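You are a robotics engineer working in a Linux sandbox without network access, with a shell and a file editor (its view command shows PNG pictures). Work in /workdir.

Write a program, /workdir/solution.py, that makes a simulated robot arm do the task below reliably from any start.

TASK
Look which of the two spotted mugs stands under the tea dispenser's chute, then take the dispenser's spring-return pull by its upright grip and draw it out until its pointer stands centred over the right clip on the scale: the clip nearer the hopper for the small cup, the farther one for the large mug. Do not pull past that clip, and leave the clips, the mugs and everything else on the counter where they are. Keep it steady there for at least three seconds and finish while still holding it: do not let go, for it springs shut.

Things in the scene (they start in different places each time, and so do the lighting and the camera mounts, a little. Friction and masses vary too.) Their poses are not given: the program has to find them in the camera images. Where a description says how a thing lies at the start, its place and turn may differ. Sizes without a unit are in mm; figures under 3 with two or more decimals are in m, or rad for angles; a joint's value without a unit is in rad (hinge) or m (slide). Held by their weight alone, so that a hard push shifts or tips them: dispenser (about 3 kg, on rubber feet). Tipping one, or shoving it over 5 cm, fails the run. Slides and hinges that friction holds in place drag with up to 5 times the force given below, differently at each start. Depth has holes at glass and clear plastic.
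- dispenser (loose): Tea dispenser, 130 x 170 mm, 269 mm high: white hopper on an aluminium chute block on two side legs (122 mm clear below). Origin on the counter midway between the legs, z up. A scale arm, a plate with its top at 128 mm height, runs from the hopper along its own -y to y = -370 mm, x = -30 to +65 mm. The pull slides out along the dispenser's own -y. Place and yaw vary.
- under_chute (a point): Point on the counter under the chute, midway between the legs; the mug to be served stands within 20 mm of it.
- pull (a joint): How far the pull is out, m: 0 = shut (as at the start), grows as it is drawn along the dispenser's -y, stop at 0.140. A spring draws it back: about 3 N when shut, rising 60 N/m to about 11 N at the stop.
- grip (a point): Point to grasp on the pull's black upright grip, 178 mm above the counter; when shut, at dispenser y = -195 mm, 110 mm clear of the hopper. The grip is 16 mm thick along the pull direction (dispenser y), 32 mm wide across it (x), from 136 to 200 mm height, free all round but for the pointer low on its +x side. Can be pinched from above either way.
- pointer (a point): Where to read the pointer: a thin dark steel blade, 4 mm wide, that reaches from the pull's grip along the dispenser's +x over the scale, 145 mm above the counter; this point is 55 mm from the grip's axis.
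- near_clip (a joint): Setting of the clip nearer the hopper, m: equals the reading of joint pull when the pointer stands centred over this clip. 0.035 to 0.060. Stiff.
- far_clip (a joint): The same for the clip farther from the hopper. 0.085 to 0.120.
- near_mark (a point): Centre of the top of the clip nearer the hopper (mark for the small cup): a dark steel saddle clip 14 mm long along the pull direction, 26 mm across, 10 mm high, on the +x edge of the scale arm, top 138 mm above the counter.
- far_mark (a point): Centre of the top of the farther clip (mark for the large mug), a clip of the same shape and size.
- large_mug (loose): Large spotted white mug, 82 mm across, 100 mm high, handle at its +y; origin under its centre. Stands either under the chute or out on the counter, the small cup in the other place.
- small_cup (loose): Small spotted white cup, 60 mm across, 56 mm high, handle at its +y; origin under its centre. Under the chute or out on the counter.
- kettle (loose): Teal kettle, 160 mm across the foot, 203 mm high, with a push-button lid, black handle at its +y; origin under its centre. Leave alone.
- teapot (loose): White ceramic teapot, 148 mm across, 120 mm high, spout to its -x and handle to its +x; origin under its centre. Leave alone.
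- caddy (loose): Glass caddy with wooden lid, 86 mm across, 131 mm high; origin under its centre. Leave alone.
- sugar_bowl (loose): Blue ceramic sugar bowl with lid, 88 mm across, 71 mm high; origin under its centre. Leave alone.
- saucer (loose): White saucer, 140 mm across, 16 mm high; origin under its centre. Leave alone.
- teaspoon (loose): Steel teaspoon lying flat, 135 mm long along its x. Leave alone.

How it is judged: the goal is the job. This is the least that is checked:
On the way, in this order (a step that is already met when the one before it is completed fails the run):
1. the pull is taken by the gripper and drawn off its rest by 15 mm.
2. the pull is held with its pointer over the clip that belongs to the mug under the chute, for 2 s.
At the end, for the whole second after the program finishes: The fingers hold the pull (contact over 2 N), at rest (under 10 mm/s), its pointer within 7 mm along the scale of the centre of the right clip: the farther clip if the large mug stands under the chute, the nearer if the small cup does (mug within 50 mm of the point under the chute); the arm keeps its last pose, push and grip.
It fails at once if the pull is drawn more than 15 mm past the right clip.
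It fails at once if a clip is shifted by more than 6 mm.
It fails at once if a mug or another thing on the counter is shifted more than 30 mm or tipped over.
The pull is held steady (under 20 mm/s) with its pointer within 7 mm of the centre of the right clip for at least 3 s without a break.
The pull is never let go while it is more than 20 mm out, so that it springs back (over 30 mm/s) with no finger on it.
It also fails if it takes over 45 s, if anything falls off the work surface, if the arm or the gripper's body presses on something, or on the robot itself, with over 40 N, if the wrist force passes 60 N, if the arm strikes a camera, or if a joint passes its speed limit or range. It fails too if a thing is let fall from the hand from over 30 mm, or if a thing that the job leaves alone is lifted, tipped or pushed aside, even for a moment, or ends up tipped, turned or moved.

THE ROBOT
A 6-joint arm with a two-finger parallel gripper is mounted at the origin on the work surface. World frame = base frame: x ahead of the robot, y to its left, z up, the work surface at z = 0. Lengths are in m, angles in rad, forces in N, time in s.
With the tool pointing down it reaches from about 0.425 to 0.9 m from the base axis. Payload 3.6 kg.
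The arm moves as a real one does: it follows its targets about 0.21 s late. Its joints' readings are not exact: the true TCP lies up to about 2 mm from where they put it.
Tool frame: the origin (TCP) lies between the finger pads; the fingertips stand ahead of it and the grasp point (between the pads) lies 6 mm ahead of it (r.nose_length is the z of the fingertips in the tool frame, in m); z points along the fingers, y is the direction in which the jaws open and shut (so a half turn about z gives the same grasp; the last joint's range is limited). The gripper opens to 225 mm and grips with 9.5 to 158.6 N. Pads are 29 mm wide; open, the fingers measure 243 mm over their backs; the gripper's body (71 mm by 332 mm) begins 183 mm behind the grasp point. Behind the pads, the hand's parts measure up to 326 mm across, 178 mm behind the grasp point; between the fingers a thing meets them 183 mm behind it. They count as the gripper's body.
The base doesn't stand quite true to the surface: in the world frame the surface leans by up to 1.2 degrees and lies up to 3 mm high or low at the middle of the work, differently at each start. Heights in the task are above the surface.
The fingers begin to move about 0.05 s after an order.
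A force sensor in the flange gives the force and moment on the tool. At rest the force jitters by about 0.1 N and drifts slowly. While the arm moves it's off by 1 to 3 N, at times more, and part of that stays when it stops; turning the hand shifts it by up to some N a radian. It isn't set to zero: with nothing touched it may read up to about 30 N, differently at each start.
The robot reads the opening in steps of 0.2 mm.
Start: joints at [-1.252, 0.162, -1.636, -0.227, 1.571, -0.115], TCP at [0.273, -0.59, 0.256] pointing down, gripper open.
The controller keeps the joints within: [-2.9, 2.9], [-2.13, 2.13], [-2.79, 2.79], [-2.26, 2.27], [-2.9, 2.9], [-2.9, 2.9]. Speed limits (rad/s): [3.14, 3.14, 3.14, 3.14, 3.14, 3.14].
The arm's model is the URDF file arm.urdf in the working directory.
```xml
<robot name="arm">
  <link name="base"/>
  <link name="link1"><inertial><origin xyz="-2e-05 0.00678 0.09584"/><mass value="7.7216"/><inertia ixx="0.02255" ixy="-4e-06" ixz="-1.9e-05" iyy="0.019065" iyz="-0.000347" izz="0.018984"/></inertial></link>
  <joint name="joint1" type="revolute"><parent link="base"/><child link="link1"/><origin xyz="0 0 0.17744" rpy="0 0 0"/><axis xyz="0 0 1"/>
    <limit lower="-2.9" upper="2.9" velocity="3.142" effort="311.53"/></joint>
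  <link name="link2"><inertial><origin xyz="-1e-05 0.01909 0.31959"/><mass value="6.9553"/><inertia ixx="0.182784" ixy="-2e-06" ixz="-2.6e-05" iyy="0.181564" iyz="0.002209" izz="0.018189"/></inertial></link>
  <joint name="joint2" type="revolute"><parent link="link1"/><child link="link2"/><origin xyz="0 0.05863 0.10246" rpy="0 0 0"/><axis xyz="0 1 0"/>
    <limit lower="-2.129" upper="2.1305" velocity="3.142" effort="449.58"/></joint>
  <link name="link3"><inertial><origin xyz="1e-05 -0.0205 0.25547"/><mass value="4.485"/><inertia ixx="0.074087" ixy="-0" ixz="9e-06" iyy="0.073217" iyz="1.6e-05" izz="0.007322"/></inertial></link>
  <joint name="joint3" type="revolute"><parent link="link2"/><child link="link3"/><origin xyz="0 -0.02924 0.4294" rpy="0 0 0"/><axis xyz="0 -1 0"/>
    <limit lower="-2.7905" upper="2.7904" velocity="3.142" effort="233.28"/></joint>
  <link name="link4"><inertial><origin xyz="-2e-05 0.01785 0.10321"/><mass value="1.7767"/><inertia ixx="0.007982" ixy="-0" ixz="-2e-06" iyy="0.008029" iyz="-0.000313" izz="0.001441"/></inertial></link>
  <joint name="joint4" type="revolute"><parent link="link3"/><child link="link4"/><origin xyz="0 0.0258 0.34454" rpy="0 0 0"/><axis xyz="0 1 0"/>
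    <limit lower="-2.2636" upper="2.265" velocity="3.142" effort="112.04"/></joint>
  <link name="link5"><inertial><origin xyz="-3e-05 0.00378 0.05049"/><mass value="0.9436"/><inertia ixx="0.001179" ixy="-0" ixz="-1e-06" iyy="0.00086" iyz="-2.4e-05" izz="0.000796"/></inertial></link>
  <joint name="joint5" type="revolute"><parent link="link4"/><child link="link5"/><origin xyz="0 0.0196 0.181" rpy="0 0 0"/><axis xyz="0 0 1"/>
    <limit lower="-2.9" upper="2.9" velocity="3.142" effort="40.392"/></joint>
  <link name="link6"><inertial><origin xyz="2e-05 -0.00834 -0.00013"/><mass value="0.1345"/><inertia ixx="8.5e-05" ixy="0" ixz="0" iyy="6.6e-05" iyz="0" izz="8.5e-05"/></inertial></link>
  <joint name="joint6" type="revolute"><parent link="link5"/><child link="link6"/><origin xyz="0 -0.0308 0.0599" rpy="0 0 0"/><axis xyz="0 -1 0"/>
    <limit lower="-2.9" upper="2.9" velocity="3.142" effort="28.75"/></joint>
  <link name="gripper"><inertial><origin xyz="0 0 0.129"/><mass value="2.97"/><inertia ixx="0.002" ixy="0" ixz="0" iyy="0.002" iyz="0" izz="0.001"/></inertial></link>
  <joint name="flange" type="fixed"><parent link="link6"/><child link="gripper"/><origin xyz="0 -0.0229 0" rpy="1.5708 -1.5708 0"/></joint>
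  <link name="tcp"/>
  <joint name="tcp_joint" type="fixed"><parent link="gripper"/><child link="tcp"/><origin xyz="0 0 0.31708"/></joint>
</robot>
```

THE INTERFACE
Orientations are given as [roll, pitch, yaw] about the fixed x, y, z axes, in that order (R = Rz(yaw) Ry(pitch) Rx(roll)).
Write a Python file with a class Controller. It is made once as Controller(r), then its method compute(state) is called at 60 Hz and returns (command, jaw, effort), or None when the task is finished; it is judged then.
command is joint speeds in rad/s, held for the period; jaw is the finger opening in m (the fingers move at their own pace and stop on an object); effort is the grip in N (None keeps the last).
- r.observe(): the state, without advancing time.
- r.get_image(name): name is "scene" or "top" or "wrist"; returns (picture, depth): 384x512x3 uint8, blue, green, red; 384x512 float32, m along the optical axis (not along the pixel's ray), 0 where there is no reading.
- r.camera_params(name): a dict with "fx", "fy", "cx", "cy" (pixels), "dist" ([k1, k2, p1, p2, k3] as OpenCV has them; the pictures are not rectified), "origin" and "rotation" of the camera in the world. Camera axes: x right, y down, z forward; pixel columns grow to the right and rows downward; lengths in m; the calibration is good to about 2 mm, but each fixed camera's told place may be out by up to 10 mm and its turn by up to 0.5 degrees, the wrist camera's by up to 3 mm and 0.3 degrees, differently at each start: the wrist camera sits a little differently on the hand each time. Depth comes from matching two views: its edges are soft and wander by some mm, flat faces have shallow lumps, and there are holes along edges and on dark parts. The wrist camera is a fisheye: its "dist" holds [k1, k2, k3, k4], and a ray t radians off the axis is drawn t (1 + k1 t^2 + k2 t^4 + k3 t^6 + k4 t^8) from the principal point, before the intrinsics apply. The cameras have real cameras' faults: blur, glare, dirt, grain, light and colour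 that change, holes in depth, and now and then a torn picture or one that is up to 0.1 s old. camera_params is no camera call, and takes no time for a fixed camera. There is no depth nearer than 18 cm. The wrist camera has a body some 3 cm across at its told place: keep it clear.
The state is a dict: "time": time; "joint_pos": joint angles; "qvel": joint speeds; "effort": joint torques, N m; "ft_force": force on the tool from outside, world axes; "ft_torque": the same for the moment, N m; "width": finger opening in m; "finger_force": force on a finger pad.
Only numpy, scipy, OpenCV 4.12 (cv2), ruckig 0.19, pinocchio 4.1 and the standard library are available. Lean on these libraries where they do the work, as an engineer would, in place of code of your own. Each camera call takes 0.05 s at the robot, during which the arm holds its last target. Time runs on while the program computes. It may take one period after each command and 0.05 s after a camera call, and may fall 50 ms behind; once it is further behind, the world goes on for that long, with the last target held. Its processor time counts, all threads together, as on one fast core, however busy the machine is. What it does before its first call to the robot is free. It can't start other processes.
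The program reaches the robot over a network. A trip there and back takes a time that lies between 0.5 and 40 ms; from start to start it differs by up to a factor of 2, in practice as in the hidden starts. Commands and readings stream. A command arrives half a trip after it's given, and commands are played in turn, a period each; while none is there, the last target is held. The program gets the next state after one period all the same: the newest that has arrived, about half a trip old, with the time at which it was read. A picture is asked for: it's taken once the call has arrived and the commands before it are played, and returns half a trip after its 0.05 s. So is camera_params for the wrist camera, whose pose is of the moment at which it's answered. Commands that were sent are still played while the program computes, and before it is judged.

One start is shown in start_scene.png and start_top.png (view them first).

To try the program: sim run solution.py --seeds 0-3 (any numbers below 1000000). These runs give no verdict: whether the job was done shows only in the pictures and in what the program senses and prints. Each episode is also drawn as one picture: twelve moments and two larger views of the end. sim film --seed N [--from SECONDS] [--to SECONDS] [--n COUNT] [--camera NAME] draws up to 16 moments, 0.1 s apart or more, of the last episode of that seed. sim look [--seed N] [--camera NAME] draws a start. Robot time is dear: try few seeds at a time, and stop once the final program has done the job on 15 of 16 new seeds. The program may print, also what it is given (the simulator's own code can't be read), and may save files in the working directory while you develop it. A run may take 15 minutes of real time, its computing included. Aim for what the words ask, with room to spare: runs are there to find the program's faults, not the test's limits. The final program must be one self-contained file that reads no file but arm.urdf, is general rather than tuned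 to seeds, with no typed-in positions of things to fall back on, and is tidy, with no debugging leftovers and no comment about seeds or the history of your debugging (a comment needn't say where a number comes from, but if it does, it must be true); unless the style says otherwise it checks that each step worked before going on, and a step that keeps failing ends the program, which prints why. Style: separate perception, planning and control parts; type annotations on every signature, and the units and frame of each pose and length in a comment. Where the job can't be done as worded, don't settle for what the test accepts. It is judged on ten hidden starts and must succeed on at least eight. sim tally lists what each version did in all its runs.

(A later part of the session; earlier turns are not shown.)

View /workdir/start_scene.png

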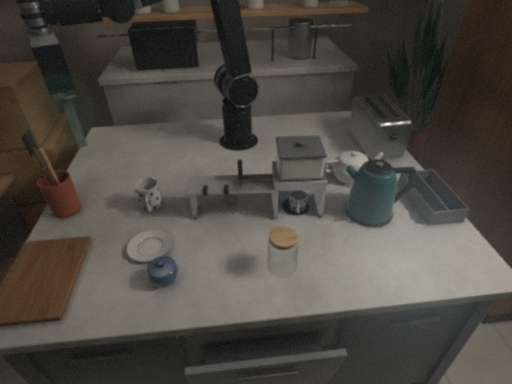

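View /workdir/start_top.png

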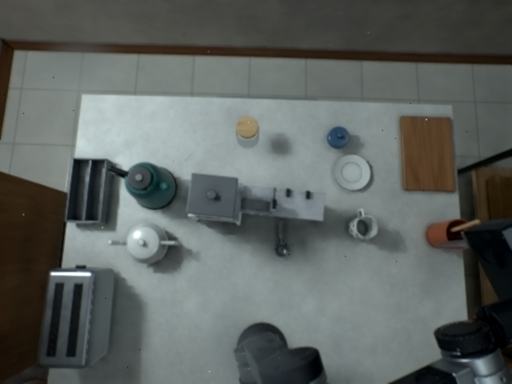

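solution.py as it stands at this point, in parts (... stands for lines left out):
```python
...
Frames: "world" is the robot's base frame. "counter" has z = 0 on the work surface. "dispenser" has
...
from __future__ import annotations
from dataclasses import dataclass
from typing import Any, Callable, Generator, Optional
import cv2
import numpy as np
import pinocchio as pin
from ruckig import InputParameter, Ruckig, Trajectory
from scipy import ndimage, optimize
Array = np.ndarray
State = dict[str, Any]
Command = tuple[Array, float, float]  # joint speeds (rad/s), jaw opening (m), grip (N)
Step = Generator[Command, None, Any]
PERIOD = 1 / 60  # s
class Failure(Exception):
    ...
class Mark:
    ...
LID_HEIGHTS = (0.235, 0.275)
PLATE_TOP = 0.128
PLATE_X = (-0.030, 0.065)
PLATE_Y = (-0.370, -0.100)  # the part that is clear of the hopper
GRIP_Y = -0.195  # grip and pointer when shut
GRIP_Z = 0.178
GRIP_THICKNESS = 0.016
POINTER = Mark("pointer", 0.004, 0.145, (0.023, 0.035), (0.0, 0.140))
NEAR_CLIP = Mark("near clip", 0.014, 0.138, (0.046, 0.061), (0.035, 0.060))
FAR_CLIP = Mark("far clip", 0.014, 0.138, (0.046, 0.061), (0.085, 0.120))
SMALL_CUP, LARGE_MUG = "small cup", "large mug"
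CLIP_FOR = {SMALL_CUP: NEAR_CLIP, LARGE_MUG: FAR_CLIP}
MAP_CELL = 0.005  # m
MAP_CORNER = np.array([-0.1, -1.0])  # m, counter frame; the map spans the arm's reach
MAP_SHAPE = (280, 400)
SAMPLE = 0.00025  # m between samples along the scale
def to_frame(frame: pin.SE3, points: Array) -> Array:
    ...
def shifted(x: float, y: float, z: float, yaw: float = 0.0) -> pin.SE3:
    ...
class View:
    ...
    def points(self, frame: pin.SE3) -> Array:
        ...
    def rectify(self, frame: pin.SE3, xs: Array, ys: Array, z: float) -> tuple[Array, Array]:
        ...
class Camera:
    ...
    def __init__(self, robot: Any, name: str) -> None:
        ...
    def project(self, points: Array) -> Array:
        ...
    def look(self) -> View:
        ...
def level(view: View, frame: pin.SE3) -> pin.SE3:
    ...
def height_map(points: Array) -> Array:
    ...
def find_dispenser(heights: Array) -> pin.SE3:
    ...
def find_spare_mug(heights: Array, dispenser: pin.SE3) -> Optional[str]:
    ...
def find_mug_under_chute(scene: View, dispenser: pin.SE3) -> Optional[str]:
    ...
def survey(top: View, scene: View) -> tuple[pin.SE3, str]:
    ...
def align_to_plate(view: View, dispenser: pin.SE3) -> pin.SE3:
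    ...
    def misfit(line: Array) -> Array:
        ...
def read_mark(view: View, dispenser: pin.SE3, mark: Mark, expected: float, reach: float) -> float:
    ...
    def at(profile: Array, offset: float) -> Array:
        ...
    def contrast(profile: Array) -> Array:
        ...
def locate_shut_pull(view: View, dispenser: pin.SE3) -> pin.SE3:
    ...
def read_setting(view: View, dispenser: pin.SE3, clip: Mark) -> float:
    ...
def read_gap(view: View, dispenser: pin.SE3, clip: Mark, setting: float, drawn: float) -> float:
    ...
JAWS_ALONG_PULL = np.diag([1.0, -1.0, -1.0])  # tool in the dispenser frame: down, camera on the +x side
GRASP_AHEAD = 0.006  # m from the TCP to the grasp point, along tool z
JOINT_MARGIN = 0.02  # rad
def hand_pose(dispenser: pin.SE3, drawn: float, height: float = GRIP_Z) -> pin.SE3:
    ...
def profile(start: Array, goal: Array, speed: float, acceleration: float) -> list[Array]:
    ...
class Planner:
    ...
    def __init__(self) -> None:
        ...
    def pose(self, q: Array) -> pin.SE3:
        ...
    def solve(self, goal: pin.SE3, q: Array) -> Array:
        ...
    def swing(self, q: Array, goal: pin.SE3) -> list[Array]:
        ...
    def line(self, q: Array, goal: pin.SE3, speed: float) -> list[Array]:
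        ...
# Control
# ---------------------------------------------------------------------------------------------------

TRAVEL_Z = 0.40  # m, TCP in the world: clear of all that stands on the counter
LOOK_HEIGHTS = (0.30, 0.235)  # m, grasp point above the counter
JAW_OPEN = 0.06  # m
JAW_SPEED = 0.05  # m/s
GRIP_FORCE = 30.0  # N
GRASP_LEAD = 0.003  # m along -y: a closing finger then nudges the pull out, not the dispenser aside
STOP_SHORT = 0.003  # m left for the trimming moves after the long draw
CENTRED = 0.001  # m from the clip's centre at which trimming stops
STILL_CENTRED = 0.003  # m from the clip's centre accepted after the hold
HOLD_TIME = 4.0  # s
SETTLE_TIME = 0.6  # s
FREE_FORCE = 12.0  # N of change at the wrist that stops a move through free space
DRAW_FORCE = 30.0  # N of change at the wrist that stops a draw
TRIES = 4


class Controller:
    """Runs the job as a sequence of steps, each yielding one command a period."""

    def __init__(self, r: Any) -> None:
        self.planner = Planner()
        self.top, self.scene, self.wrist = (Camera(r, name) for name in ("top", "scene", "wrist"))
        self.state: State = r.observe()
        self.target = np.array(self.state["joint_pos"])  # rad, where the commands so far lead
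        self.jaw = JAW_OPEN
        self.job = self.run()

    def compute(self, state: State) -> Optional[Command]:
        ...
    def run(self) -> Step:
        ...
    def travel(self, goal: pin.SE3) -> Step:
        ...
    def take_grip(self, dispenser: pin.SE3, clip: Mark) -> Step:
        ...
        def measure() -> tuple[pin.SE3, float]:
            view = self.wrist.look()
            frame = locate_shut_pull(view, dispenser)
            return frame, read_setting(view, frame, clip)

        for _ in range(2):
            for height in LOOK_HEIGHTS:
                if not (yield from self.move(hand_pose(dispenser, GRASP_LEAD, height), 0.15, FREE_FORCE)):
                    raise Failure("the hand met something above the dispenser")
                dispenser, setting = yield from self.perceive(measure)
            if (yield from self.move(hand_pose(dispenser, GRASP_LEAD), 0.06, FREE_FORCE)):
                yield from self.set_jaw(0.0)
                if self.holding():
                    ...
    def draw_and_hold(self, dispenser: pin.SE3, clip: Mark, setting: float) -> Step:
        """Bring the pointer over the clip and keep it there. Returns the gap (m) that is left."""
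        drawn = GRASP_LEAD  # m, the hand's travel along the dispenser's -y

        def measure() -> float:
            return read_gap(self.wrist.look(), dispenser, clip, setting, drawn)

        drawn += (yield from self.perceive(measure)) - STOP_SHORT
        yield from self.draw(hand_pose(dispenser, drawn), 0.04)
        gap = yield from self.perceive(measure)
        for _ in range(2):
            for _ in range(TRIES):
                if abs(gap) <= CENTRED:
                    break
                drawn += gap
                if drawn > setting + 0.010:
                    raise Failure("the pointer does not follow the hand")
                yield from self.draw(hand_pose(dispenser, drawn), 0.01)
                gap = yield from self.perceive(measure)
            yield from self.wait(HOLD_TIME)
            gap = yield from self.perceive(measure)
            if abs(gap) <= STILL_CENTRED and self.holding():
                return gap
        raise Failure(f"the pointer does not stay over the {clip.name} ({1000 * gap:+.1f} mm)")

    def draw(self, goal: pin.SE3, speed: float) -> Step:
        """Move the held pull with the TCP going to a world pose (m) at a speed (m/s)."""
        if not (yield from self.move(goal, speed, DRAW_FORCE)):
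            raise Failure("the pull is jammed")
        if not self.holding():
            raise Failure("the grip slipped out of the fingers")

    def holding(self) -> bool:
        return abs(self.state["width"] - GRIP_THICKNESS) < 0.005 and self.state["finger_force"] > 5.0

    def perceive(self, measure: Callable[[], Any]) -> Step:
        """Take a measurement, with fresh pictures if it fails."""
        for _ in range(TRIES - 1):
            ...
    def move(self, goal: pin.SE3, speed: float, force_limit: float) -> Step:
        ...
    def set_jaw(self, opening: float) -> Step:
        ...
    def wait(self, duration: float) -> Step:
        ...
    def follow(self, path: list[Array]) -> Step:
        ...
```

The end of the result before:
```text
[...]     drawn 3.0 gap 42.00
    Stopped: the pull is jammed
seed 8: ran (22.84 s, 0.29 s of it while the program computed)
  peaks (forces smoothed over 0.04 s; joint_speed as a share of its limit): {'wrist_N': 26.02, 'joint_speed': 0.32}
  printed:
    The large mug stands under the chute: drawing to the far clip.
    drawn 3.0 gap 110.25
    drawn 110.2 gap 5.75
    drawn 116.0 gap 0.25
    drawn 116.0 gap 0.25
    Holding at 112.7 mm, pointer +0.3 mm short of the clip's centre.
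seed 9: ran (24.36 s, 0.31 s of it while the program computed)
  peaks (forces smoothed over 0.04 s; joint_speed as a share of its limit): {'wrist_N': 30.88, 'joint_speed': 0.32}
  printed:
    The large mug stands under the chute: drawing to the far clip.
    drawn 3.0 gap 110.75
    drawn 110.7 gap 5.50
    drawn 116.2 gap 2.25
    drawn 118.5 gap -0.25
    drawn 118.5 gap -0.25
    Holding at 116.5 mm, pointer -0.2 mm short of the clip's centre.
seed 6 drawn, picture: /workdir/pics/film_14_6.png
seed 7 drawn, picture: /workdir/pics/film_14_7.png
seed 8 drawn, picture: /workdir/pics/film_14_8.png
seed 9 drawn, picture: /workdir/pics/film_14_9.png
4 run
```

```bash
cd /workdir; cat > dev/tr.py <<'E'
import sys;sys.path.insert(0,'.')
from solution import *
import pickle,glob
np.set_printoptions(precision=1,suppress=True,linewidth=200)
P=Planner()
for f in sorted(glob.glob('dev/tr_*')):
    tr,D=pickle.load(open(f,'rb'));D=pin.SE3(D);print(f)
    i0=next(i for i,(s,_) in enumerate(tr) if s['width']<.055);f0=tr[i0][0]['ft_force'];m0=tr[i0][0]['ft_torque']
    for s,q in tr[i0+30:i0+int(sys.argv[2]):int(sys.argv[1])]+tr[-1:]:
        print('%.2f'%s['time'],'cmd',1e3*D.actInv(P.pose(q).translation),'pos',1e3*D.actInv(P.pose(s['joint_pos']).translation),'F',(s['ft_force']-f0)@D.rotation,'M',(s['ft_torque']-m0)@D.rotation,'w %.1f ff %.1f'%(s['width']*1e3,s['finger_force']))
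E
python dev/tr.py 12 400
```

View /workdir/pics/film_14_7.png

```text
dev/tr_1799217538762.pkl
10.07 cmd [  -0. -198.  184.] pos [   0.4 -198.2  184.5] F [-0.4 -0.2  0.1] M [ 0. -0.  0.] w 30.3 ff 0.0
10.28 cmd [  -0. -198.  184.] pos [   0.4 -198.   184.5] F [ 0.5  4.3 -0.3] M [ 1.3 -0.1 -0. ] w 20.4 ff 1.7
10.47 cmd [  -0. -198.  184.] pos [   0.3 -198.   184.5] F [ 0.5  3.1 -0.6] M [ 1.2 -0.2 -0.1] w 15.8 ff 30.0
10.68 cmd [  -0. -198.  184.] pos [   0.3 -198.   184.5] F [ 0.6  3.  -0.3] M [ 1.2 -0.2 -0.1] w 15.8 ff 30.0
10.88 cmd [  -0. -198.  184.] pos [   0.3 -198.   184.5] F [ 0.6  2.8 -0.7] M [ 1.1 -0.2 -0.1] w 15.8 ff 30.0
11.27 cmd [  -0.  -198.8  184. ] pos [   0.3 -198.   184.5] F [ 0.7  2.9 -0.4] M [ 1.1 -0.2 -0.1] w 15.8 ff 30.0
11.47 cmd [  -0.  -203.6  184. ] pos [   0.4 -198.   184.5] F [ 0.7  3.  -0.5] M [ 1.2 -0.2 -0.1] w 15.8 ff 30.0
11.67 cmd [  -0.  -211.3  184. ] pos [   0.8 -201.1  184.3] F [-11.9   3.7  25.2] M [1.5 4.4 0.3] w 15.8 ff 30.0
11.68 cmd [  -0.  -211.3  184. ] pos [   0.8 -201.6  184.3] F [-13.5   3.6  28.3] M [1.5 5.  0.3] w 15.8 ff 30.0
dev/tr_1799217539957.pkl
10.04 cmd [  -0. -198.  184.] pos [   0.3 -198.2  184.5] F [-0.1  0.4 -0.1] M [ 0. -0. -0.] w 30.3 ff 0.0
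10.24 cmd [  -0. -198.  184.] pos [   0.4 -197.5  184.4] F [-0.8  3.6  0. ] M [ 1.2  0.3 -0. ] w 20.4 ff 1.7
10.44 cmd [  -0. -198.  184.] pos [   0.4 -197.5  184.4] F [-1.1  2.6  0.4] M [ 0.9  0.4 -0.1] w 15.8 ff 30.0
10.64 cmd [  -0. -198.  184.] pos [   0.4 -197.5  184.4] F [-1.5  2.6  0.3] M [ 0.9  0.4 -0.1] w 15.8 ff 30.0
10.84 cmd [  -0. -198.  184.] pos [   0.4 -197.5  184.4] F [-1.1  2.9  0.4] M [ 0.9  0.4 -0.1] w 15.8 ff 30.0
11.23 cmd [  -0.  -198.8  184. ] pos [   0.4 -197.5  184.4] F [-1.1  3.1  0.6] M [ 0.9  0.4 -0.1] w 15.8 ff 30.0
11.43 cmd [  -0.  -203.6  184. ] pos [   0.4 -197.6  184.5] F [-1.3  3.8  0.7] M [ 1.2  0.5 -0.1] w 15.8 ff 30.0
11.63 cmd [  -0.  -211.3  184. ] pos [   0.6 -201.9  184.4] F [-7.1  3.9 11.2] M [1.3 2.5 0.4] w 15.8 ff 30.0
11.83 cmd [  -0.  -219.3  184. ] pos [   0.8 -209.2  184.3] F [-13.6   4.7  21. ] M [1.5 5.1 0.3] w 15.8 ff 30.0
12.02 cmd [  -0. -226.  184.] pos [   1.  -216.5  184.2] F [-17.5   5.6  25.8] M [1.7 6.2 0.2] w 15.8 ff 30.0
dev/tr_1799217548064.pkl
10.24 cmd [   0. -198.  184.] pos [   0.3 -198.3  184.5] F [-0.4 -0.4 -0.1] M [ 0. -0. -0.] w 29.9 ff 0.0
10.44 cmd [   0. -198.  184.] pos [   0.3 -198.2  184.5] F [-0.6  3.  -0.1] M [1.2 0.1 0. ] w 20.1 ff 1.7
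10.64 cmd [   0. -198.  184.] pos [   0.3 -198.2  184.5] F [-0.5  2.8 -0.3] M [1.2 0.  0.1] w 15.8 ff 30.0
10.84 cmd [   0. -198.  184.] pos [   0.3 -198.2  184.5] F [-0.6  3.2 -0.4] M [1.2 0.  0.1] w 15.8 ff 30.0
11.04 cmd [   0. -198.  184.] pos [   0.3 -198.2  184.5] F [-0.7  3.  -0.5] M [1.2 0.  0.1] w 15.8 ff 30.0
11.44 cmd [  -0. -199.  184.] pos [   0.3 -198.2  184.5] F [-0.8  3.  -0. ] M [1.2 0.  0.1] w 15.8 ff 30.0
11.64 cmd [  -0.  -204.2  184. ] pos [   0.2 -199.   184.5] F [ 1.1  3.9 -1.3] M [ 1.4 -0.8  0.2] w 15.8 ff 30.0
11.84 cmd [  -0. -212.  184.] pos [   0.1 -203.4  184.3] F [ 1.5  4.2 14.3] M [ 1.5 -0.8  0.6] w 15.8 ff 30.0
12.04 cmd [  -0. -220.  184.] pos [  -0.1 -210.4  184.2] F [ 3.9  3.8 21.6] M [ 1.7 -1.6  0.6] w 15.8 ff 30.0
12.24 cmd [  -0. -228.  184.] pos [  -0.1 -218.2  184.2] F [ 2.3  5.  21.7] M [ 1.8 -0.7  0.6] w 15.8 ff 30.0
12.44 cmd [  -0. -236.  184.] pos [   0.  -226.1  184.2] F [-1.2  5.5 23. ] M [2.  0.4 0.6] w 15.8 ff 30.0
12.64 cmd [  -0. -244.  184.] pos [   0.1 -234.1  184.1] F [-4.4  6.3 23.2] M [2.1 1.6 0.6] w 15.8 ff 30.0
12.84 cmd [  -0. -252.  184.] pos [   0.2 -242.2  184.1] F [-7.8  6.3 23.8] M [2.3 2.8 0.6] w 15.8 ff 30.0
13.04 cmd [  -0. -260.  184.] pos [   0.3 -250.2  184. ] F [-11.5   7.2  24.4] M [2.5 4.1 0.6] w 15.8 ff 30.0
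13.24 cmd [  -0. -268.  184.] pos [   0.3 -258.2  184. ] F [-11.3   6.7  24.4] M [2.6 3.8 0.5] w 15.8 ff 30.0
13.44 cmd [  -0. -276.  184.] pos [   0.2 -266.1  183.9] F [-11.4   8.4  24.3] M [2.8 4.  0.5] w 15.8 ff 30.0
13.64 cmd [  -0. -284.  184.] pos [   0.2 -274.   183.9] F [-11.3   8.4  24.8] M [2.9 4.1 0.5] w 15.8 ff 30.0
13.84 cmd [  -0. -292.  184.] pos [   0.2 -281.9  183.8] F [-11.8   9.   24.7] M [3.1 4.2 0.5] w 15.8 ff 30.0
14.04 cmd [  -0.  -299.8  184. ] pos [   0.1 -289.8  183.8] F [-12.1   9.8  25.1] M [3.3 4.3 0.5] w 15.8 ff 30.0
14.24 cmd [  -0.  -304.8  184. ] pos [   0.1 -297.5  183.8] F [-12.4   9.7  24.7] M [3.4 4.4 0.5] w 15.8 ff 30.0
14.44 cmd [  -0.  -305.7  184. ] pos [   0.1 -302.7  183.7] F [-12.    9.2  25.1] M [3.5 4.4 0.5] w 15.8 ff 30.0
14.64 cmd [  -0.  -305.7  184. ] pos [   0.1 -304.5  183.7] F [-12.2   9.8  25.5] M [3.5 4.4 0.5] w 15.8 ff 30.0
14.84 cmd [  -0.  -305.7  184. ] pos [   0.1 -304.8  183.7] F [-12.8   9.8  24.9] M [3.5 4.5 0.5] w 15.8 ff 30.0
15.04 cmd [  -0.  -305.7  184. ] pos [   0.1 -304.9  183.7] F [-12.5   9.8  25.2] M [3.5 4.5 0.5] w 15.8 ff 30.0
15.45 cmd [  -0.  -305.9  184. ] pos [   0.1 -304.9  183.7] F [-12.1  10.3  25.1] M [3.5 4.5 0.5] w 15.8 ff 30.0
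15.65 cmd [  -0. -307.  184.] pos [   0.1 -304.9  183.7] F [-12.9   9.9  25.5] M [3.5 4.5 0.5] w 15.8 ff 30.0
15.85 cmd [  -0.  -308.9  184. ] pos [   0.1 -306.   183.7] F [-12.9  10.4  25.3] M [3.6 4.7 0.5] w 15.8 ff 30.0
16.05 cmd [  -0.  -310.6  184. ] pos [   0.1 -307.7  183.7] F [-13.1  10.1  25.7] M [3.6 4.5 0.5] w 15.8 ff 30.0
16.25 cmd [  -0.  -311.2  184. ] pos [   0.1 -309.3  183.7] F [-12.8  10.9  25.3] M [3.6 4.5 0.5] w 15.8 ff 30.0
16.45 cmd [  -0.  -311.2  184. ] pos [   0.1 -310.1  183.7] F [-12.7  10.9  25. ] M [3.6 4.5 0.5] w 15.8 ff 30.0
16.65 cmd [  -0.  -311.2  184. ] pos [   0.1 -310.3  183.7] F [-12.8  10.3  24.8] M [3.6 4.5 0.5] w 15.8 ff 30.0
22.78 cmd [  -0.  -313.5  184. ] pos [   0.1 -312.7  183.7] F [-13.9  11.   25.5] M [3.7 4.9 0.5] w 15.8 ff 30.0
dev/tr_1799217549031.pkl
10.30 cmd [  -0. -198.  184.] pos [   0.3 -198.1  184.5] F [-0.2 -0.1 -0.2] M [-0.  0. -0.] w 29.9 ff 0.0
10.50 cmd [  -0. -198.  184.] pos [   0.3 -197.9  184.5] F [-0.1  3.7 -0.2] M [ 1.2 -0.   0. ] w 20.1 ff 1.7
10.70 cmd [  -0. -198.  184.] pos [   0.3 -197.8  184.5] F [-0.1  3.  -0.1] M [ 1.1 -0.   0.4] w 15.8 ff 30.0
10.90 cmd [  -0. -198.  184.] pos [   0.3 -197.8  184.5] F [ 0.1  2.9 -0.3] M [ 1.1 -0.   0.4] w 15.8 ff 30.0
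11.10 cmd [  -0. -198.  184.] pos [   0.3 -197.8  184.4] F [-0.   2.7 -0.2] M [ 1.1 -0.   0.4] w 15.8 ff 30.0
11.52 cmd [  -0. -199.  184.] pos [   0.4 -197.8  184.5] F [-0.2  3.  -0.2] M [ 1.1 -0.   0.4] w 15.8 ff 30.0
11.72 cmd [  -0.  -204.2  184. ] pos [   0.4 -197.8  184.5] F [-0.2  2.8 -0.1] M [ 1.1 -0.   0.4] w 15.8 ff 30.0
11.92 cmd [  -0. -212.  184.] pos [   0.3 -201.6  184.4] F [-0.5  4.3  6. ] M [1.5 0.1 0.4] w 15.8 ff 30.0
12.12 cmd [  -0. -220.  184.] pos [   0.3 -209.2  184.2] F [ 0.4  5.4 13.2] M [ 1.6 -0.3  0.5] w 15.8 ff 30.0
12.32 cmd [  -0. -228.  184.] pos [   0.1 -217.   184.1] F [ 2.2  5.6 20.3] M [ 1.7 -0.9  0.5] w 15.8 ff 30.0
12.52 cmd [  -0. -236.  184.] pos [   0.1 -224.9  184.1] F [ 3.1  5.  23.8] M [ 1.9 -1.3  0.5] w 15.8 ff 30.0
12.72 cmd [  -0. -244.  184.] pos [   0.1 -232.8  184. ] F [ 3.8  6.1 23.3] M [ 2.1 -1.2  0.5] w 15.8 ff 30.0
12.92 cmd [  -0. -252.  184.] pos [   0.  -240.7  183.9] F [ 3.5  7.3 22.3] M [ 2.2 -1.2  0.4] w 15.8 ff 30.0
13.12 cmd [  -0. -260.  184.] pos [   0.1 -248.6  183.9] F [ 3.1  7.4 23. ] M [ 2.4 -1.1  0.4] w 15.8 ff 30.0
13.32 cmd [  -0. -268.  184.] pos [   0.1 -256.5  183.8] F [ 2.8  7.9 22.9] M [ 2.6 -0.9  0.4] w 15.8 ff 30.0
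13.52 cmd [  -0. -276.  184.] pos [   0.1 -264.4  183.8] F [ 2.2  6.9 23.1] M [ 2.7 -0.8  0.5] w 15.8 ff 30.0
13.72 cmd [  -0. -284.  184.] pos [   0.1 -272.3  183.7] F [ 0.9  9.  22.5] M [ 2.9 -0.6  0.4] w 15.8 ff 30.0
13.92 cmd [  -0. -292.  184.] pos [   0.1 -280.2  183.7] F [ 1.6  9.6 22.9] M [ 3.  -0.3  0.4] w 15.8 ff 30.0
14.12 cmd [  -0.  -299.8  184. ] pos [   0.1 -288.2  183.6] F [ 0.1  9.9 23. ] M [ 3.2 -0.1  0.4] w 15.8 ff 30.0
14.32 cmd [  -0.  -304.5  184. ] pos [   0.2 -295.7  183.6] F [ 0.3  9.6 23.2] M [3.3 0.2 0.4] w 15.8 ff 30.0
14.52 cmd [  -0.  -305.2  184. ] pos [   0.2 -300.7  183.5] F [-0.4  9.9 22.8] M [3.4 0.3 0.4] w 15.8 ff 30.0
14.72 cmd [  -0.  -305.2  184. ] pos [   0.2 -302.4  183.5] F [-0.6  9.7 22.8] M [3.4 0.3 0.4] w 15.8 ff 30.0
14.92 cmd [  -0.  -305.2  184. ] pos [   0.2 -302.7  183.5] F [-0.7  9.9 22.4] M [3.4 0.3 0.4] w 15.8 ff 30.0
15.12 cmd [  -0.  -305.2  184. ] pos [   0.2 -302.7  183.5] F [-0.9  9.8 22.4] M [3.4 0.3 0.4] w 15.8 ff 30.0
15.53 cmd [  -0.  -305.4  184. ] pos [   0.2 -302.8  183.5] F [-1.1 10.  22.8] M [3.4 0.3 0.4] w 15.8 ff 30.0
15.72 cmd [  -0.  -306.6  184. ] pos [   0.1 -302.9  183.5] F [ 0.  10.  22.1] M [3.4 0.  0.4] w 15.8 ff 30.0
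15.93 cmd [  -0.  -308.6  184. ] pos [   0.1 -303.9  183.5] F [ 0.5 10.1 21.6] M [ 3.5 -0.   0.4] w 15.8 ff 30.0
16.12 cmd [  -0.  -310.3  184. ] pos [   0.2 -305.7  183.5] F [-1.2 10.1 22.6] M [3.5 0.5 0.4] w 15.8 ff 30.0
16.32 cmd [  -0. -311.  184.] pos [   0.2 -307.4  183.5] F [-1.8  9.6 23.1] M [3.5 0.6 0.5] w 15.8 ff 30.0
16.52 cmd [  -0. -311.  184.] pos [   0.2 -308.2  183.5] F [-2.1 10.7 22.8] M [3.5 0.6 0.4] w 15.8 ff 30.0
16.73 cmd [  -0. -311.  184.] pos [   0.2 -308.4  183.5] F [-1.8 10.4 23. ] M [3.5 0.6 0.4] w 15.8 ff 30.0
21.27 cmd [  -0. -311.  184.] pos [   0.2 -308.5  183.5] F [-1.8 10.5 22.4] M [3.5 0.6 0.4] w 15.8 ff 30.0
```

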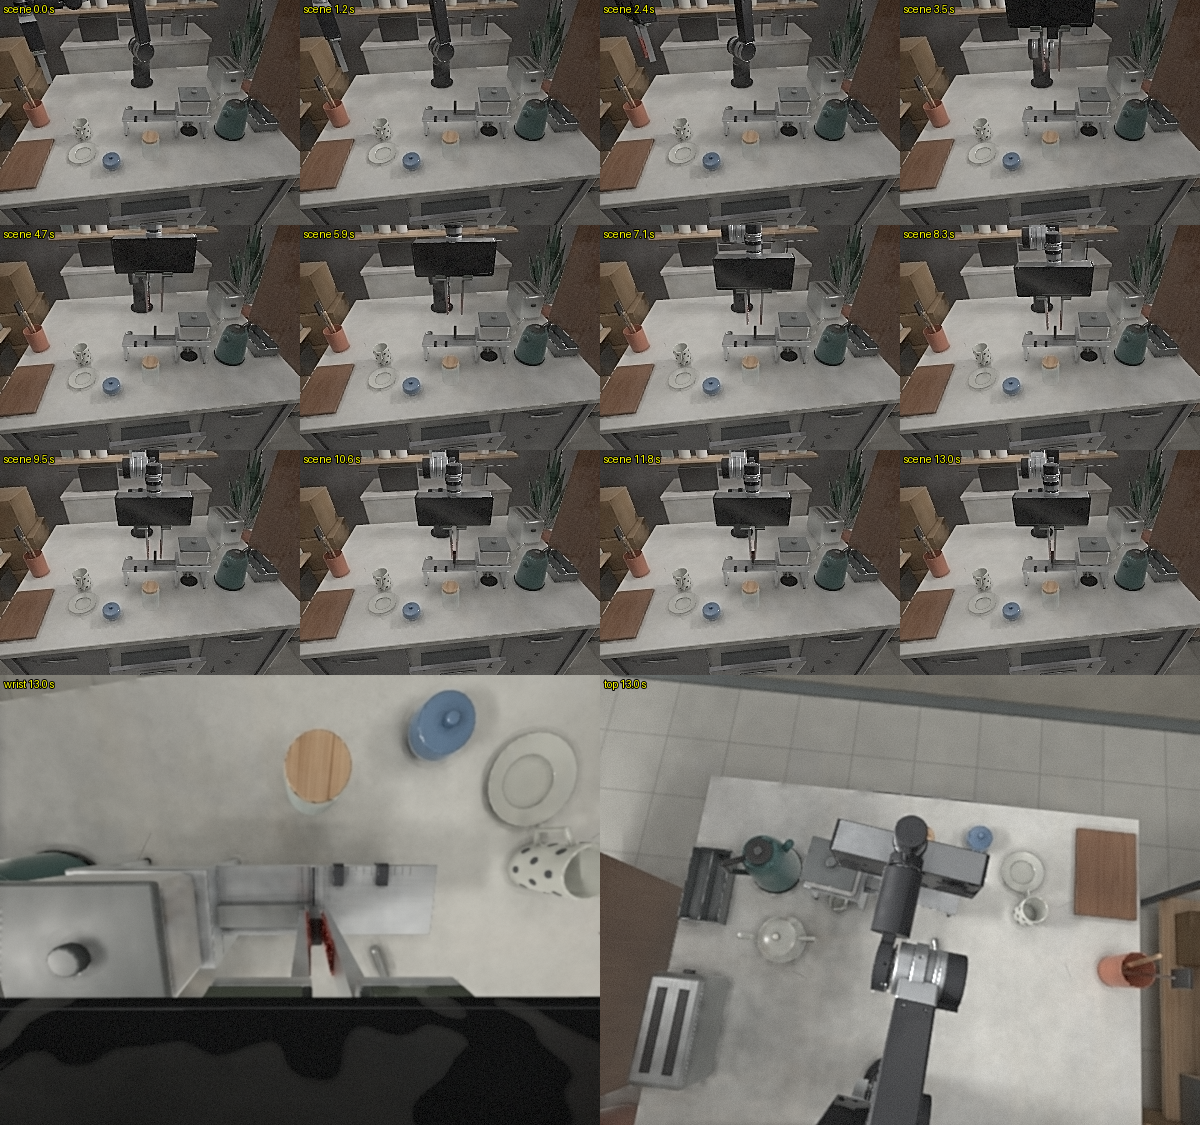

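```bash
cd /workdir; python - <<'E'
s=open('solution.py').read()
old=s[s.index("    def draw(self"):s.index("    def holding")]
new='''    def draw(self, dispenser: pin.SE3, start: float, end: float, speed: float) -> Step:
        """Move the hand from one travel to another (m along the dispenser's -y) at a speed (m/s).

        Arm and slide are both stiff, so the hand gives way to any force across the slide.
        """
        travels = [float(at[0]) for at in profile(np.array([start]), np.array([end]), speed, speed)]
        for drawn in travels + [end] * round(SETTLE_TIME / PERIOD):
            force = (self.state["ft_force"] - self.free_force) @ dispenser.rotation  # N, dispenser frame
            if np.linalg.norm(force) > DRAW_FORCE:
                raise Failure("the pull is jammed")
            across = (force - np.clip(force, -FORCE_NOISE, FORCE_NOISE)) * [1.0, 0.0, 1.0]
            self.give = np.clip(self.give + GIVE_RATE * across * PERIOD, -GIVE_LIMIT, GIVE_LIMIT)
            goal = hand_pose(dispenser * shifted(*self.give), drawn)
            yield from self.follow([self.planner.solve(goal, self.target)])
        if not self.holding():
            raise Failure("the grip slipped out of the fingers")

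'''
s=s.replace(old,new)
s=s.replace('''        drawn += (yield from self.perceive(measure)) - STOP_SHORT
        yield from self.draw(hand_pose(dispenser, drawn), 0.04)
''','''        gap = yield from self.perceive(measure)
        yield from self.draw(dispenser, drawn, drawn + gap - STOP_SHORT, DRAW_SPEED)
        drawn += gap - STOP_SHORT
''')
s=s.replace('''                drawn += gap
                if drawn > setting + 0.010:
                    raise Failure("the pointer does not follow the hand")
                yield from self.draw(hand_pose(dispenser, drawn), 0.01)
''','''                if drawn + gap > setting + 0.012:
                    raise Failure("the pointer does not follow the hand")
                yield from self.draw(dispenser, drawn, drawn + gap, TRIM_SPEED)
                drawn += gap
''')
s=s.replace('''                yield from self.set_jaw(0.0)
''','''                self.free_force = np.array(self.state["ft_force"])
                yield from self.set_jaw(0.0)
''')
s=s.replace('''        self.job = self.run()
''','''        self.free_force = np.zeros(3)  # N, world axes: the wrist's reading just before the fingers close
        self.give = np.zeros(3)  # m, dispenser frame: how far the hand has given way across the slide
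        self.job = self.run()
''')
s=s.replace("GRIP_FORCE = 30.0","GRIP_FORCE = 15.0")
s=s.replace("STOP_SHORT = 0.003  # m left for the trimming moves after the long draw\n","""DRAW_SPEED = 0.025  # m/s
TRIM_SPEED = 0.01  # m/s
STOP_SHORT = 0.002  # m left for the trimming moves after the long draw
GIVE_RATE = 6e-5  # m/s for each N across the slide
GIVE_LIMIT = 0.005  # m
FORCE_NOISE = 1.5  # N that the hand does not give way to
""")
s=s.replace("DRAW_FORCE = 30.0","DRAW_FORCE = 40.0")
open('solution.py','w').write(s)
E
rm dev/tr_*; cat solution.py dev/wrap.py > dev/run2.py; sim run dev/run2.py --seeds 6-8;  python dev/tr.py 15 560
```

```text
seed 6: ran (25.52 s, 0.26 s of it while the program computed)
  peaks (forces smoothed over 0.04 s; joint_speed as a share of its limit): {'wrist_N': 23.22, 'joint_speed': 0.32}
  printed:
    The large mug stands under the chute: drawing to the far clip.
    drawn 3.0 gap 110.25
    drawn 111.2 gap 6.50
    drawn 117.7 gap 0.00
    drawn 117.7 gap 0.00
    Holding at 112.0 mm, pointer +0.0 mm short of the clip's centre.
seed 7: ran (27.97 s, 0.27 s of it while the program computed)
  peaks (forces smoothed over 0.04 s; joint_speed as a share of its limit): {'wrist_N': 29.84, 'joint_speed': 0.32}
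  printed:
    The small cup stands under the chute: drawing to the near clip.
    drawn 3.0 gap 42.00
    drawn 43.0 gap 5.50
    drawn 48.5 gap -1.25
    drawn 47.2 gap -1.25
    drawn 46.0 gap -1.25
    drawn 44.7 gap -1.25
    drawn 44.7 gap -1.25
    Holding at 45.2 mm, pointer -1.3 mm short of the clip's centre.
seed 8: ran (25.49 s, 0.28 s of it while the program computed)
  peaks (forces smoothed over 0.04 s; joint_speed as a share of its limit): {'wrist_N': 22.16, 'joint_speed': 0.32}
  printed:
    The large mug stands under the chute: drawing to the far clip.
    drawn 3.0 gap 110.50
    drawn 111.5 gap 3.75
    drawn 115.2 gap 0.25
    drawn 115.2 gap 1.25
    Holding at 113.2 mm, pointer +1.2 mm short of the clip's centre.
seed 6 drawn, picture: /workdir/pics/film_17_6.png
seed 7 drawn, picture: /workdir/pics/film_17_7.png
seed 8 drawn, picture: /workdir/pics/film_17_8.png
3 run
dev/tr_1799217620631.pkl
10.25 cmd [  -0. -198.  184.] pos [   0.3 -198.1  184.5] F [-0.1  0.2  0.2] M [-0. -0.  0.] w 29.9 ff 0.0
10.50 cmd [  -0. -198.  184.] pos [   0.3 -197.9  184.5] F [ 0.1  3.8 -0. ] M [ 1.2 -0.   0. ] w 17.6 ff 1.7
10.75 cmd [  -0. -198.  184.] pos [   0.4 -197.8  184.5] F [ 0.1  3.2 -0.1] M [ 1.  -0.   0.2] w 16.0 ff 15.0
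11.00 cmd [  -0. -198.  184.] pos [   0.3 -197.8  184.5] F [0.1 2.8 0.1] M [ 1.  -0.   0.2] w 16.0 ff 15.0
11.47 cmd [  -0.  -198.2  184. ] pos [   0.3 -197.8  184.5] F [-0.1  3.1  0.2] M [ 1.  -0.   0.2] w 16.0 ff 15.0
11.72 cmd [  -0.  -199.7  184. ] pos [   0.4 -197.8  184.5] F [-0.1  2.9  0.1] M [ 1.  -0.   0.2] w 16.0 ff 15.0
11.97 cmd [  -0.  -202.8  184. ] pos [   0.3 -198.   184.5] F [ 0.4  3.9 -0.2] M [ 1.3 -0.1  0.3] w 16.0 ff 15.0
12.22 cmd [   0.  -207.4  184. ] pos [   0.3 -202.3  184.4] F [-0.6  4.6  7.1] M [1.4 0.1 0.3] w 16.0 ff 15.0
12.47 cmd [   0.  -213.4  184.1] pos [   0.2 -207.3  184.3] F [ 1.4  4.5 10.8] M [ 1.5 -0.4  0.3] w 16.0 ff 15.0
12.72 cmd [   0.  -219.7  184.3] pos [   0.1 -213.1  184.2] F [ 3.8  5.  14.1] M [ 1.6 -1.3  0.3] w 16.0 ff 15.0
12.97 cmd [   0.1 -225.9  184.5] pos [  -0.  -219.1  184.2] F [ 7.   5.1 18.6] M [ 1.7 -2.4  0.3] w 16.0 ff 15.0
13.22 cmd [   0.2 -232.2  184.8] pos [  -0.1 -225.3  184.1] F [ 6.  6. 16.] M [ 1.9 -2.3  0.3] w 16.0 ff 15.0
13.47 cmd [   0.2 -238.4  185. ] pos [  -0.  -231.5  184.1] F [ 4.9  6.  14.9] M [ 2.  -1.9  0.3] w 16.0 ff 15.0
13.72 cmd [   0.3 -244.7  185.2] pos [   0.  -237.6  184.1] F [ 3.8  7.  12.6] M [ 2.1 -1.6  0.3] w 16.0 ff 15.0
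13.97 cmd [   0.3 -250.9  185.3] pos [   0.  -243.8  184. ] F [ 3.6  6.6 11.6] M [ 2.2 -1.3  0.3] w 16.0 ff 15.0
14.22 cmd [   0.3 -257.2  185.5] pos [   0.1 -250.   184. ] F [ 3.4  7.3 10. ] M [ 2.4 -1.   0.3] w 16.0 ff 15.0
14.47 cmd [   0.3 -263.4  185.6] pos [   0.1 -256.2  184. ] F [2.7 7.9 8.7] M [ 2.5 -0.8  0.3] w 16.0 ff 15.0
14.72 cmd [   0.4 -269.7  185.7] pos [   0.1 -262.4  184. ] F [1.9 7.5 7.4] M [ 2.6 -0.6  0.3] w 16.0 ff 15.0
14.97 cmd [   0.4 -275.9  185.8] pos [   0.1 -268.5  183.9] F [1.1 8.8 6.5] M [ 2.7 -0.5  0.3] w 16.0 ff 15.0
15.22 cmd [   0.4 -282.2  185.8] pos [   0.1 -274.7  183.9] F [0.7 9.3 5.7] M [ 2.9 -0.3  0.3] w 16.0 ff 15.0
15.47 cmd [   0.4 -288.4  185.9] pos [   0.  -280.8  183.9] F [2.9 9.2 5.1] M [ 3.  -1.1  0.3] w 16.0 ff 15.0
15.72 cmd [   0.4 -294.6  185.9] pos [   0.  -287.   183.8] F [3.6 9.4 4. ] M [ 3.1 -1.2  0.3] w 16.0 ff 15.0
15.97 cmd [   0.4 -299.9  186. ] pos [   0.  -293.   183.8] F [3.1 9.6 3.1] M [ 3.2 -1.2  0.3] w 16.0 ff 15.0
16.22 cmd [   0.5 -303.7  186. ] pos [   0.  -298.1  183.8] F [2.8 9.4 3.7] M [ 3.3 -1.2  0.3] w 16.0 ff 15.0
16.47 cmd [   0.5 -305.8  186. ] pos [   0.  -301.6  183.7] F [ 3.  10.6  3.5] M [ 3.4 -1.2  0.3] w 16.0 ff 15.0
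16.72 cmd [   0.5 -306.5  186.1] pos [   0.  -303.7  183.7] F [ 3.4 10.5  3.5] M [ 3.4 -1.2  0.3] w 16.0 ff 15.0
16.97 cmd [   0.5 -306.5  186.1] pos [   0.  -304.4  183.7] F [ 3.1 10.6  3.3] M [ 3.4 -1.2  0.3] w 16.0 ff 15.0
17.22 cmd [   0.6 -306.5  186.1] pos [   0.  -304.4  183.7] F [ 3.4 10.4  3.2] M [ 3.4 -1.2  0.3] w 16.0 ff 15.0
17.68 cmd [   0.6 -306.5  186.1] pos [   0.  -304.4  183.7] F [ 3.  10.7  2.8] M [ 3.4 -1.2  0.3] w 16.0 ff 15.0
17.93 cmd [   0.6 -306.8  186.2] pos [   0.  -304.4  183.7] F [ 3.  10.   3.1] M [ 3.4 -1.1  0.3] w 16.0 ff 15.0
18.18 cmd [   0.6 -307.6  186.2] pos [   0.  -304.6  183.7] F [ 2.8 10.7  3.5] M [ 3.4 -1.   0.3] w 16.0 ff 15.0
18.43 cmd [   0.7 -308.9  186.2] pos [   0.  -305.6  183.7] F [ 2.9 10.3  2.6] M [ 3.5 -1.   0.3] w 16.0 ff 15.0
18.68 cmd [   0.7 -309.9  186.2] pos [   0.1 -306.8  183.7] F [ 2.5 10.2  2.5] M [ 3.5 -0.9  0.3] w 16.0 ff 15.0
18.93 cmd [   0.7 -310.2  186.2] pos [   0.1 -307.7  183.7] F [ 1.8 11.   2.5] M [ 3.5 -0.7  0.3] w 16.0 ff 15.0
19.18 cmd [   0.7 -310.2  186.3] pos [   0.1 -308.1  183.7] F [ 1.4 10.7  2.8] M [ 3.5 -0.7  0.3] w 16.0 ff 15.0
19.43 cmd [   0.7 -310.2  186.3] pos [   0.1 -308.1  183.7] F [ 1.3 10.7  2.4] M [ 3.5 -0.7  0.3] w 16.0 ff 15.0
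23.89 cmd [   0.7 -310.2  186.3] pos [   0.  -308.1  183.7] F [ 2.4 10.   1.8] M [ 3.3 -1.2  0.3] w 16.0 ff 15.0
dev/tr_1799217621669.pkl
10.03 cmd [  -0. -198.  184.] pos [   0.3 -197.8  184.4] F [ 0.2 -0.1  0.3] M [-0.  0. -0.] w 30.3 ff 0.0
10.28 cmd [  -0. -198.  184.] pos [   0.4 -197.   184.4] F [-0.8  3.9  0.1] M [ 1.2  0.4 -0. ] w 18.0 ff 1.7
10.53 cmd [  -0. -198.  184.] pos [   0.4 -197.   184.4] F [-1.3  2.7  0.5] M [ 0.9  0.5 -0.2] w 16.0 ff 15.0
10.78 cmd [  -0. -198.  184.] pos [   0.4 -197.   184.4] F [-1.1  2.5  0.3] M [ 0.9  0.5 -0.2] w 16.0 ff 15.0
11.22 cmd [  -0.  -198.2  184. ] pos [   0.4 -197.   184.5] F [-1.4  3.   0.7] M [ 0.9  0.5 -0.2] w 16.0 ff 15.0
11.47 cmd [  -0.  -199.6  184. ] pos [   0.4 -197.1  184.5] F [-1.8  3.4  1. ] M [ 1.1  0.6 -0.2] w 16.0 ff 15.0
11.72 cmd [  -0.  -202.5  184. ] pos [   0.5 -198.9  184.4] F [-4.   3.9  2. ] M [ 1.2  1.6 -0.2] w 16.0 ff 15.0
11.97 cmd [  -0.1 -207.1  184.1] pos [   0.6 -202.   184.4] F [-8.6  4.   8.8] M [ 1.3  2.9 -0.2] w 16.0 ff 15.0
12.22 cmd [  -0.2 -213.   184.2] pos [   0.8 -206.6  184.3] F [-13.3   4.4  16.6] M [ 1.5  4.6 -0.2] w 16.0 ff 15.0
12.47 cmd [  -0.4 -219.2  184.5] pos [   1.  -212.4  184.3] F [-13.9   5.2  17.8] M [ 1.6  5.1 -0.2] w 16.0 ff 15.0
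12.72 cmd [  -0.5 -225.5  184.7] pos [   1.2 -218.6  184.3] F [-9.1  5.6 14.1] M [ 1.6  3.1 -0.1] w 16.0 ff 15.0
12.97 cmd [  -0.6 -231.7  184.9] pos [   1.3 -224.8  184.2] F [-11.7   5.7  15.1] M [ 1.8  4.1 -0.1] w 16.0 ff 15.0
13.22 cmd [  -0.8 -238.   185.1] pos [   1.3 -231.   184.2] F [-11.8   6.4  15.5] M [ 1.9  4.4 -0.1] w 16.0 ff 15.0
13.47 cmd [  -1.  -244.2  185.3] pos [   1.2 -237.2  184.2] F [-12.6   6.3  14.8] M [ 2.1  4.4 -0.1] w 16.0 ff 15.0
13.72 cmd [  -1.1 -250.5  185.4] pos [   1.1 -243.4  184.2] F [-5.7  6.1  8.9] M [ 2.1  2.  -0.1] w 16.0 ff 15.0
13.97 cmd [  -1.1 -256.8  185.5] pos [   1.  -249.5  184.2] F [-3.4  6.6  6.3] M [ 2.2  1.1 -0.1] w 16.0 ff 15.0
14.22 cmd [  -1.1 -263.   185.6] pos [   0.7 -255.6  184.2] F [0.5 7.9 4.7] M [ 2.3 -0.3 -0.1] w 16.0 ff 15.0
14.47 cmd [  -1.1 -269.3  185.6] pos [   0.4 -261.7  184.2] F [6.  7.8 0.6] M [ 2.3 -2.3 -0.2] w 16.0 ff 15.0
14.72 cmd [  -1.  -275.5  185.6] pos [  -0.  -267.7  184.2] F [5.6 8.  0.7] M [ 2.4 -1.9 -0.2] w 16.0 ff 15.0
14.97 cmd [  -1.  -281.8  185.6] pos [  -0.5 -273.8  184.2] F [4.5 8.4 0.6] M [ 2.6 -1.7 -0.2] w 16.0 ff 15.0
15.22 cmd [  -0.9 -288.   185.6] pos [  -1.1 -279.7  184.2] F [5.  8.7 0.7] M [ 2.7 -1.6 -0.2] w 16.0 ff 15.0
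15.47 cmd [  -0.9 -294.2  185.7] pos [  -1.6 -285.7  184. ] F [ 7.1  9.1 15.2] M [ 2.9 -2.7 -0.3] w 16.0 ff 15.0
15.72 cmd [  -0.8 -299.5  185.9] pos [  -1.6 -291.7  184. ] F [ 6.6 10.5 13.1] M [ 3.  -2.3 -0.3] w 16.0 ff 15.0
15.97 cmd [  -0.7 -303.3  186. ] pos [  -1.6 -296.7  184. ] F [ 4.8  9.2 12.9] M [ 3.1 -1.8 -0.3] w 16.0 ff 15.0
16.22 cmd [  -0.7 -305.5  186.2] pos [  -1.6 -300.2  184. ] F [ 3.8  9.5 12.7] M [ 3.2 -1.4 -0.3] w 16.0 ff 15.0
16.47 cmd [  -0.7 -306.2  186.3] pos [  -1.6 -302.3  184. ] F [ 3.7  9.6 10.9] M [ 3.2 -1.2 -0.3] w 16.0 ff 15.0
16.72 cmd [  -0.6 -306.2  186.5] pos [  -1.6 -302.9  184. ] F [3.2 9.6 9.8] M [ 3.2 -1.  -0.3] w 16.0 ff 15.0
16.97 cmd [  -0.6 -306.2  186.6] pos [  -1.6 -303.   184. ] F [2.6 9.8 8.3] M [ 3.2 -0.9 -0.3] w 16.0 ff 15.0
17.41 cmd [  -0.6 -306.3  186.7] pos [  -1.5 -303.   184.1] F [2.4 9.9 6.8] M [ 3.2 -0.7 -0.3] w 16.0 ff 15.0
17.66 cmd [  -0.6 -306.5  186.7] pos [  -1.5 -303.   184.1] F [2.  9.8 6.5] M [ 3.2 -0.7 -0.3] w 16.0 ff 15.0
17.91 cmd [  -0.6 -307.4  186.8] pos [  -1.5 -303.3  184.1] F [ 1.5 10.   6.2] M [ 3.2 -0.6 -0.2] w 16.0 ff 15.0
18.16 cmd [  -0.6 -308.8  186.9] pos [  -1.6 -304.3  184.1] F [1.7 9.5 5.2] M [ 3.2 -0.5 -0.3] w 16.0 ff 15.0
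18.41 cmd [  -0.6 -310.6  186.9] pos [  -1.6 -305.7  184.1] F [ 1.1 10.3  5.6] M [ 3.3 -0.5 -0.3] w 16.0 ff 15.0
18.66 cmd [  -0.6 -311.9  187. ] pos [  -1.6 -307.3  184.1] F [ 1.1 10.3  4.8] M [ 3.3 -0.4 -0.3] w 16.0 ff 15.0
18.91 cmd [  -0.6 -312.6  187. ] pos [  -1.6 -308.6  184.1] F [ 1.2 10.2  4.3] M [ 3.3 -0.4 -0.3] w 16.0 ff 15.0
19.16 cmd [  -0.6 -312.7  187.1] pos [  -1.6 -309.2  184.1] F [ 0.9 10.3  4.2] M [ 3.3 -0.4 -0.3] w 16.0 ff 15.0
23.98 cmd [  -0.6 -312.7  187.1] pos [  -1.6 -309.4  184.1] F [ 1.4 10.5  3.1] M [ 3.3 -0.4 -0.3] w 16.0 ff 15.0
dev/tr_1799217623218.pkl
10.08 cmd [  -0. -198.  184.] pos [   0.4 -198.2  184.5] F [0.2 0.2 0.1] M [0. 0. 0.] w 30.3 ff 0.0
10.33 cmd [  -0. -198.  184.] pos [   0.3 -198.   184.5] F [ 0.3  4.4 -0.6] M [ 1.3 -0.2 -0. ] w 18.0 ff 1.8
10.58 cmd [  -0. -198.  184.] pos [   0.3 -198.   184.5] F [ 0.2  3.2 -0.7] M [ 1.1 -0.2 -0.1] w 16.0 ff 15.0
10.83 cmd [  -0. -198.  184.] pos [   0.3 -198.   184.5] F [ 0.4  3.  -0.4] M [ 1.1 -0.2 -0.1] w 16.0 ff 15.0
11.28 cmd [  -0.  -198.2  184. ] pos [   0.4 -198.   184.5] F [ 0.4  3.2 -0.5] M [ 1.1 -0.2 -0.1] w 16.0 ff 15.0
11.53 cmd [  -0.  -199.6  184. ] pos [   0.3 -198.   184.5] F [ 0.5  3.2 -0.7] M [ 1.1 -0.2 -0.1] w 16.0 ff 15.0
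11.78 cmd [  -0.  -202.5  184. ] pos [   0.4 -198.2  184.4] F [-1.6  3.9  7. ] M [ 1.4  0.5 -0.1] w 16.0 ff 15.0
12.03 cmd [  -0.1 -207.1  184.2] pos [   0.8 -201.1  184.3] F [-10.3   3.8  22.2] M [1.4 3.8 0.2] w 16.0 ff 15.0
12.28 cmd [  -0.2 -213.   184.6] pos [   1.2 -205.7  184. ] F [-9.2  3.8 26.9] M [1.6 3.4 0.2] w 16.0 ff 15.0
12.53 cmd [  -0.3 -219.2  185. ] pos [   1.4 -211.7  183.7] F [-7.5  4.2 23.4] M [1.7 2.5 0.2] w 16.0 ff 15.0
12.78 cmd [  -0.4 -225.5  185.3] pos [   1.3 -217.9  183.7] F [-6.2  4.9 18.9] M [1.8 2.1 0.1] w 16.0 ff 15.0
13.03 cmd [  -0.5 -230.9  185.5] pos [   1.2 -224.1  183.7] F [-6.   5.4 15.8] M [1.9 1.9 0.1] w 16.0 ff 15.0
13.28 cmd [  -0.5 -234.8  185.7] pos [   1.2 -229.3  183.7] F [-5.1  5.  12.4] M [2.  1.7 0.1] w 16.0 ff 15.0
13.53 cmd [  -0.6 -237.2  185.8] pos [   1.1 -233.1  183.7] F [-4.7  5.4 10.1] M [2.1 1.5 0.1] w 16.0 ff 15.0
13.78 cmd [  -0.6 -238.   185.9] pos [   1.1 -235.3  183.7] F [-4.2  5.8  8.1] M [2.1 1.3 0.1] w 16.0 ff 15.0
14.03 cmd [  -0.7 -238.   186. ] pos [   1.  -236.   183.7] F [-3.6  6.4  6.5] M [2.1 1.1 0.1] w 16.0 ff 15.0
14.28 cmd [  -0.7 -238.   186.1] pos [   1.  -236.1  183.7] F [-3.   5.5  5.2] M [2.2 0.9 0.1] w 16.0 ff 15.0
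14.72 cmd [  -0.7 -238.   186.1] pos [   1.  -236.2  183.7] F [-2.5  5.6  4. ] M [2.1 0.7 0.1] w 16.0 ff 15.0
14.97 cmd [  -0.7 -238.2  186.2] pos [   1.  -236.2  183.7] F [-2.5  5.4  3.5] M [2.1 0.7 0.1] w 16.0 ff 15.0
15.22 cmd [  -0.8 -239.   186.2] pos [   1.  -236.5  183.7] F [-1.8  5.5  2.9] M [2.2 0.6 0.1] w 16.0 ff 15.0
15.47 cmd [  -0.8 -240.4  186.2] pos [   1.  -237.4  183.7] F [-2.3  5.7  2.4] M [2.2 0.6 0.1] w 16.0 ff 15.0
15.72 cmd [  -0.8 -242.   186.2] pos [   0.9 -238.8  183.7] F [-2.2  5.4  2.6] M [2.2 0.6 0.1] w 16.0 ff 15.0
15.97 cmd [  -0.8 -243.   186.3] pos [   0.9 -240.2  183.7] F [-2.5  5.9  2.4] M [2.3 0.5 0.1] w 16.0 ff 15.0
16.22 cmd [  -0.8 -243.5  186.3] pos [   0.9 -241.2  183.7] F [-2.2  6.2  1.8] M [2.3 0.5 0.1] w 16.0 ff 15.0
16.47 cmd [  -0.8 -243.5  186.3] pos [   0.9 -241.6  183.7] F [-1.8  6.3  1.6] M [2.3 0.4 0.1] w 16.0 ff 15.0
16.72 cmd [  -0.8 -243.5  186.3] pos [   0.9 -241.7  183.7] F [-1.8  6.   1.5] M [2.3 0.4 0.1] w 16.0 ff 15.0
16.97 cmd [  -0.8 -243.5  186.3] pos [   0.9 -241.7  183.7] F [-1.6  6.2  1.6] M [2.3 0.3 0.1] w 16.0 ff 15.0
17.42 cmd [  -0.8 -243.4  186.3] pos [   0.9 -241.7  183.7] F [-1.6  6.   1.3] M [2.3 0.3 0.1] w 16.0 ff 15.0
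17.67 cmd [  -0.8 -242.8  186.3] pos [   0.9 -241.7  183.7] F [-1.6  6.4  1.3] M [2.3 0.3 0.1] w 16.0 ff 15.0
17.92 cmd [  -0.8 -242.3  186.3] pos [   0.9 -241.7  183.7] F [-1.6  6.5  1.1] M [2.3 0.3 0.1] w 16.0 ff 15.0
18.17 cmd [  -0.9 -242.2  186.3] pos [   0.9 -241.7  183.7] F [-1.6  6.5  1.5] M [2.3 0.3 0.1] w 16.0 ff 15.0
18.42 cmd [  -0.9 -242.2  186.3] pos [   0.9 -241.7  183.7] F [-1.6  6.   1.3] M [2.3 0.3 0.1] w 16.0 ff 15.0
18.67 cmd [  -0.9 -242.2  186.3] pos [   0.9 -241.7  183.7] F [-1.4  5.9  1.5] M [2.3 0.3 0.1] w 16.0 ff 15.0
19.11 cmd [  -0.9 -242.2  186.3] pos [   0.9 -241.7  183.7] F [-1.5  6.   1.5] M [2.3 0.3 0.1] w 16.0 ff 15.0
19.36 cmd [  -0.9 -241.7  186.3] pos [   0.9 -241.7  183.7] F [-1.3  6.3  1.6] M [2.3 0.3 0.1] w 16.0 ff 15.0
19.61 cmd [  -0.9 -241.1  186.3] pos [   0.9 -241.7  183.7] F [-1.6  6.3  1.4] M [2.3 0.3 0.1] w 16.0 ff 15.0
26.41 cmd [  -0.9 -239.7  186.3] pos [   0.9 -241.7  183.7] F [-1.6  6.2  1.5] M [2.3 0.3 0.1] w 16.0 ff 15.0
```

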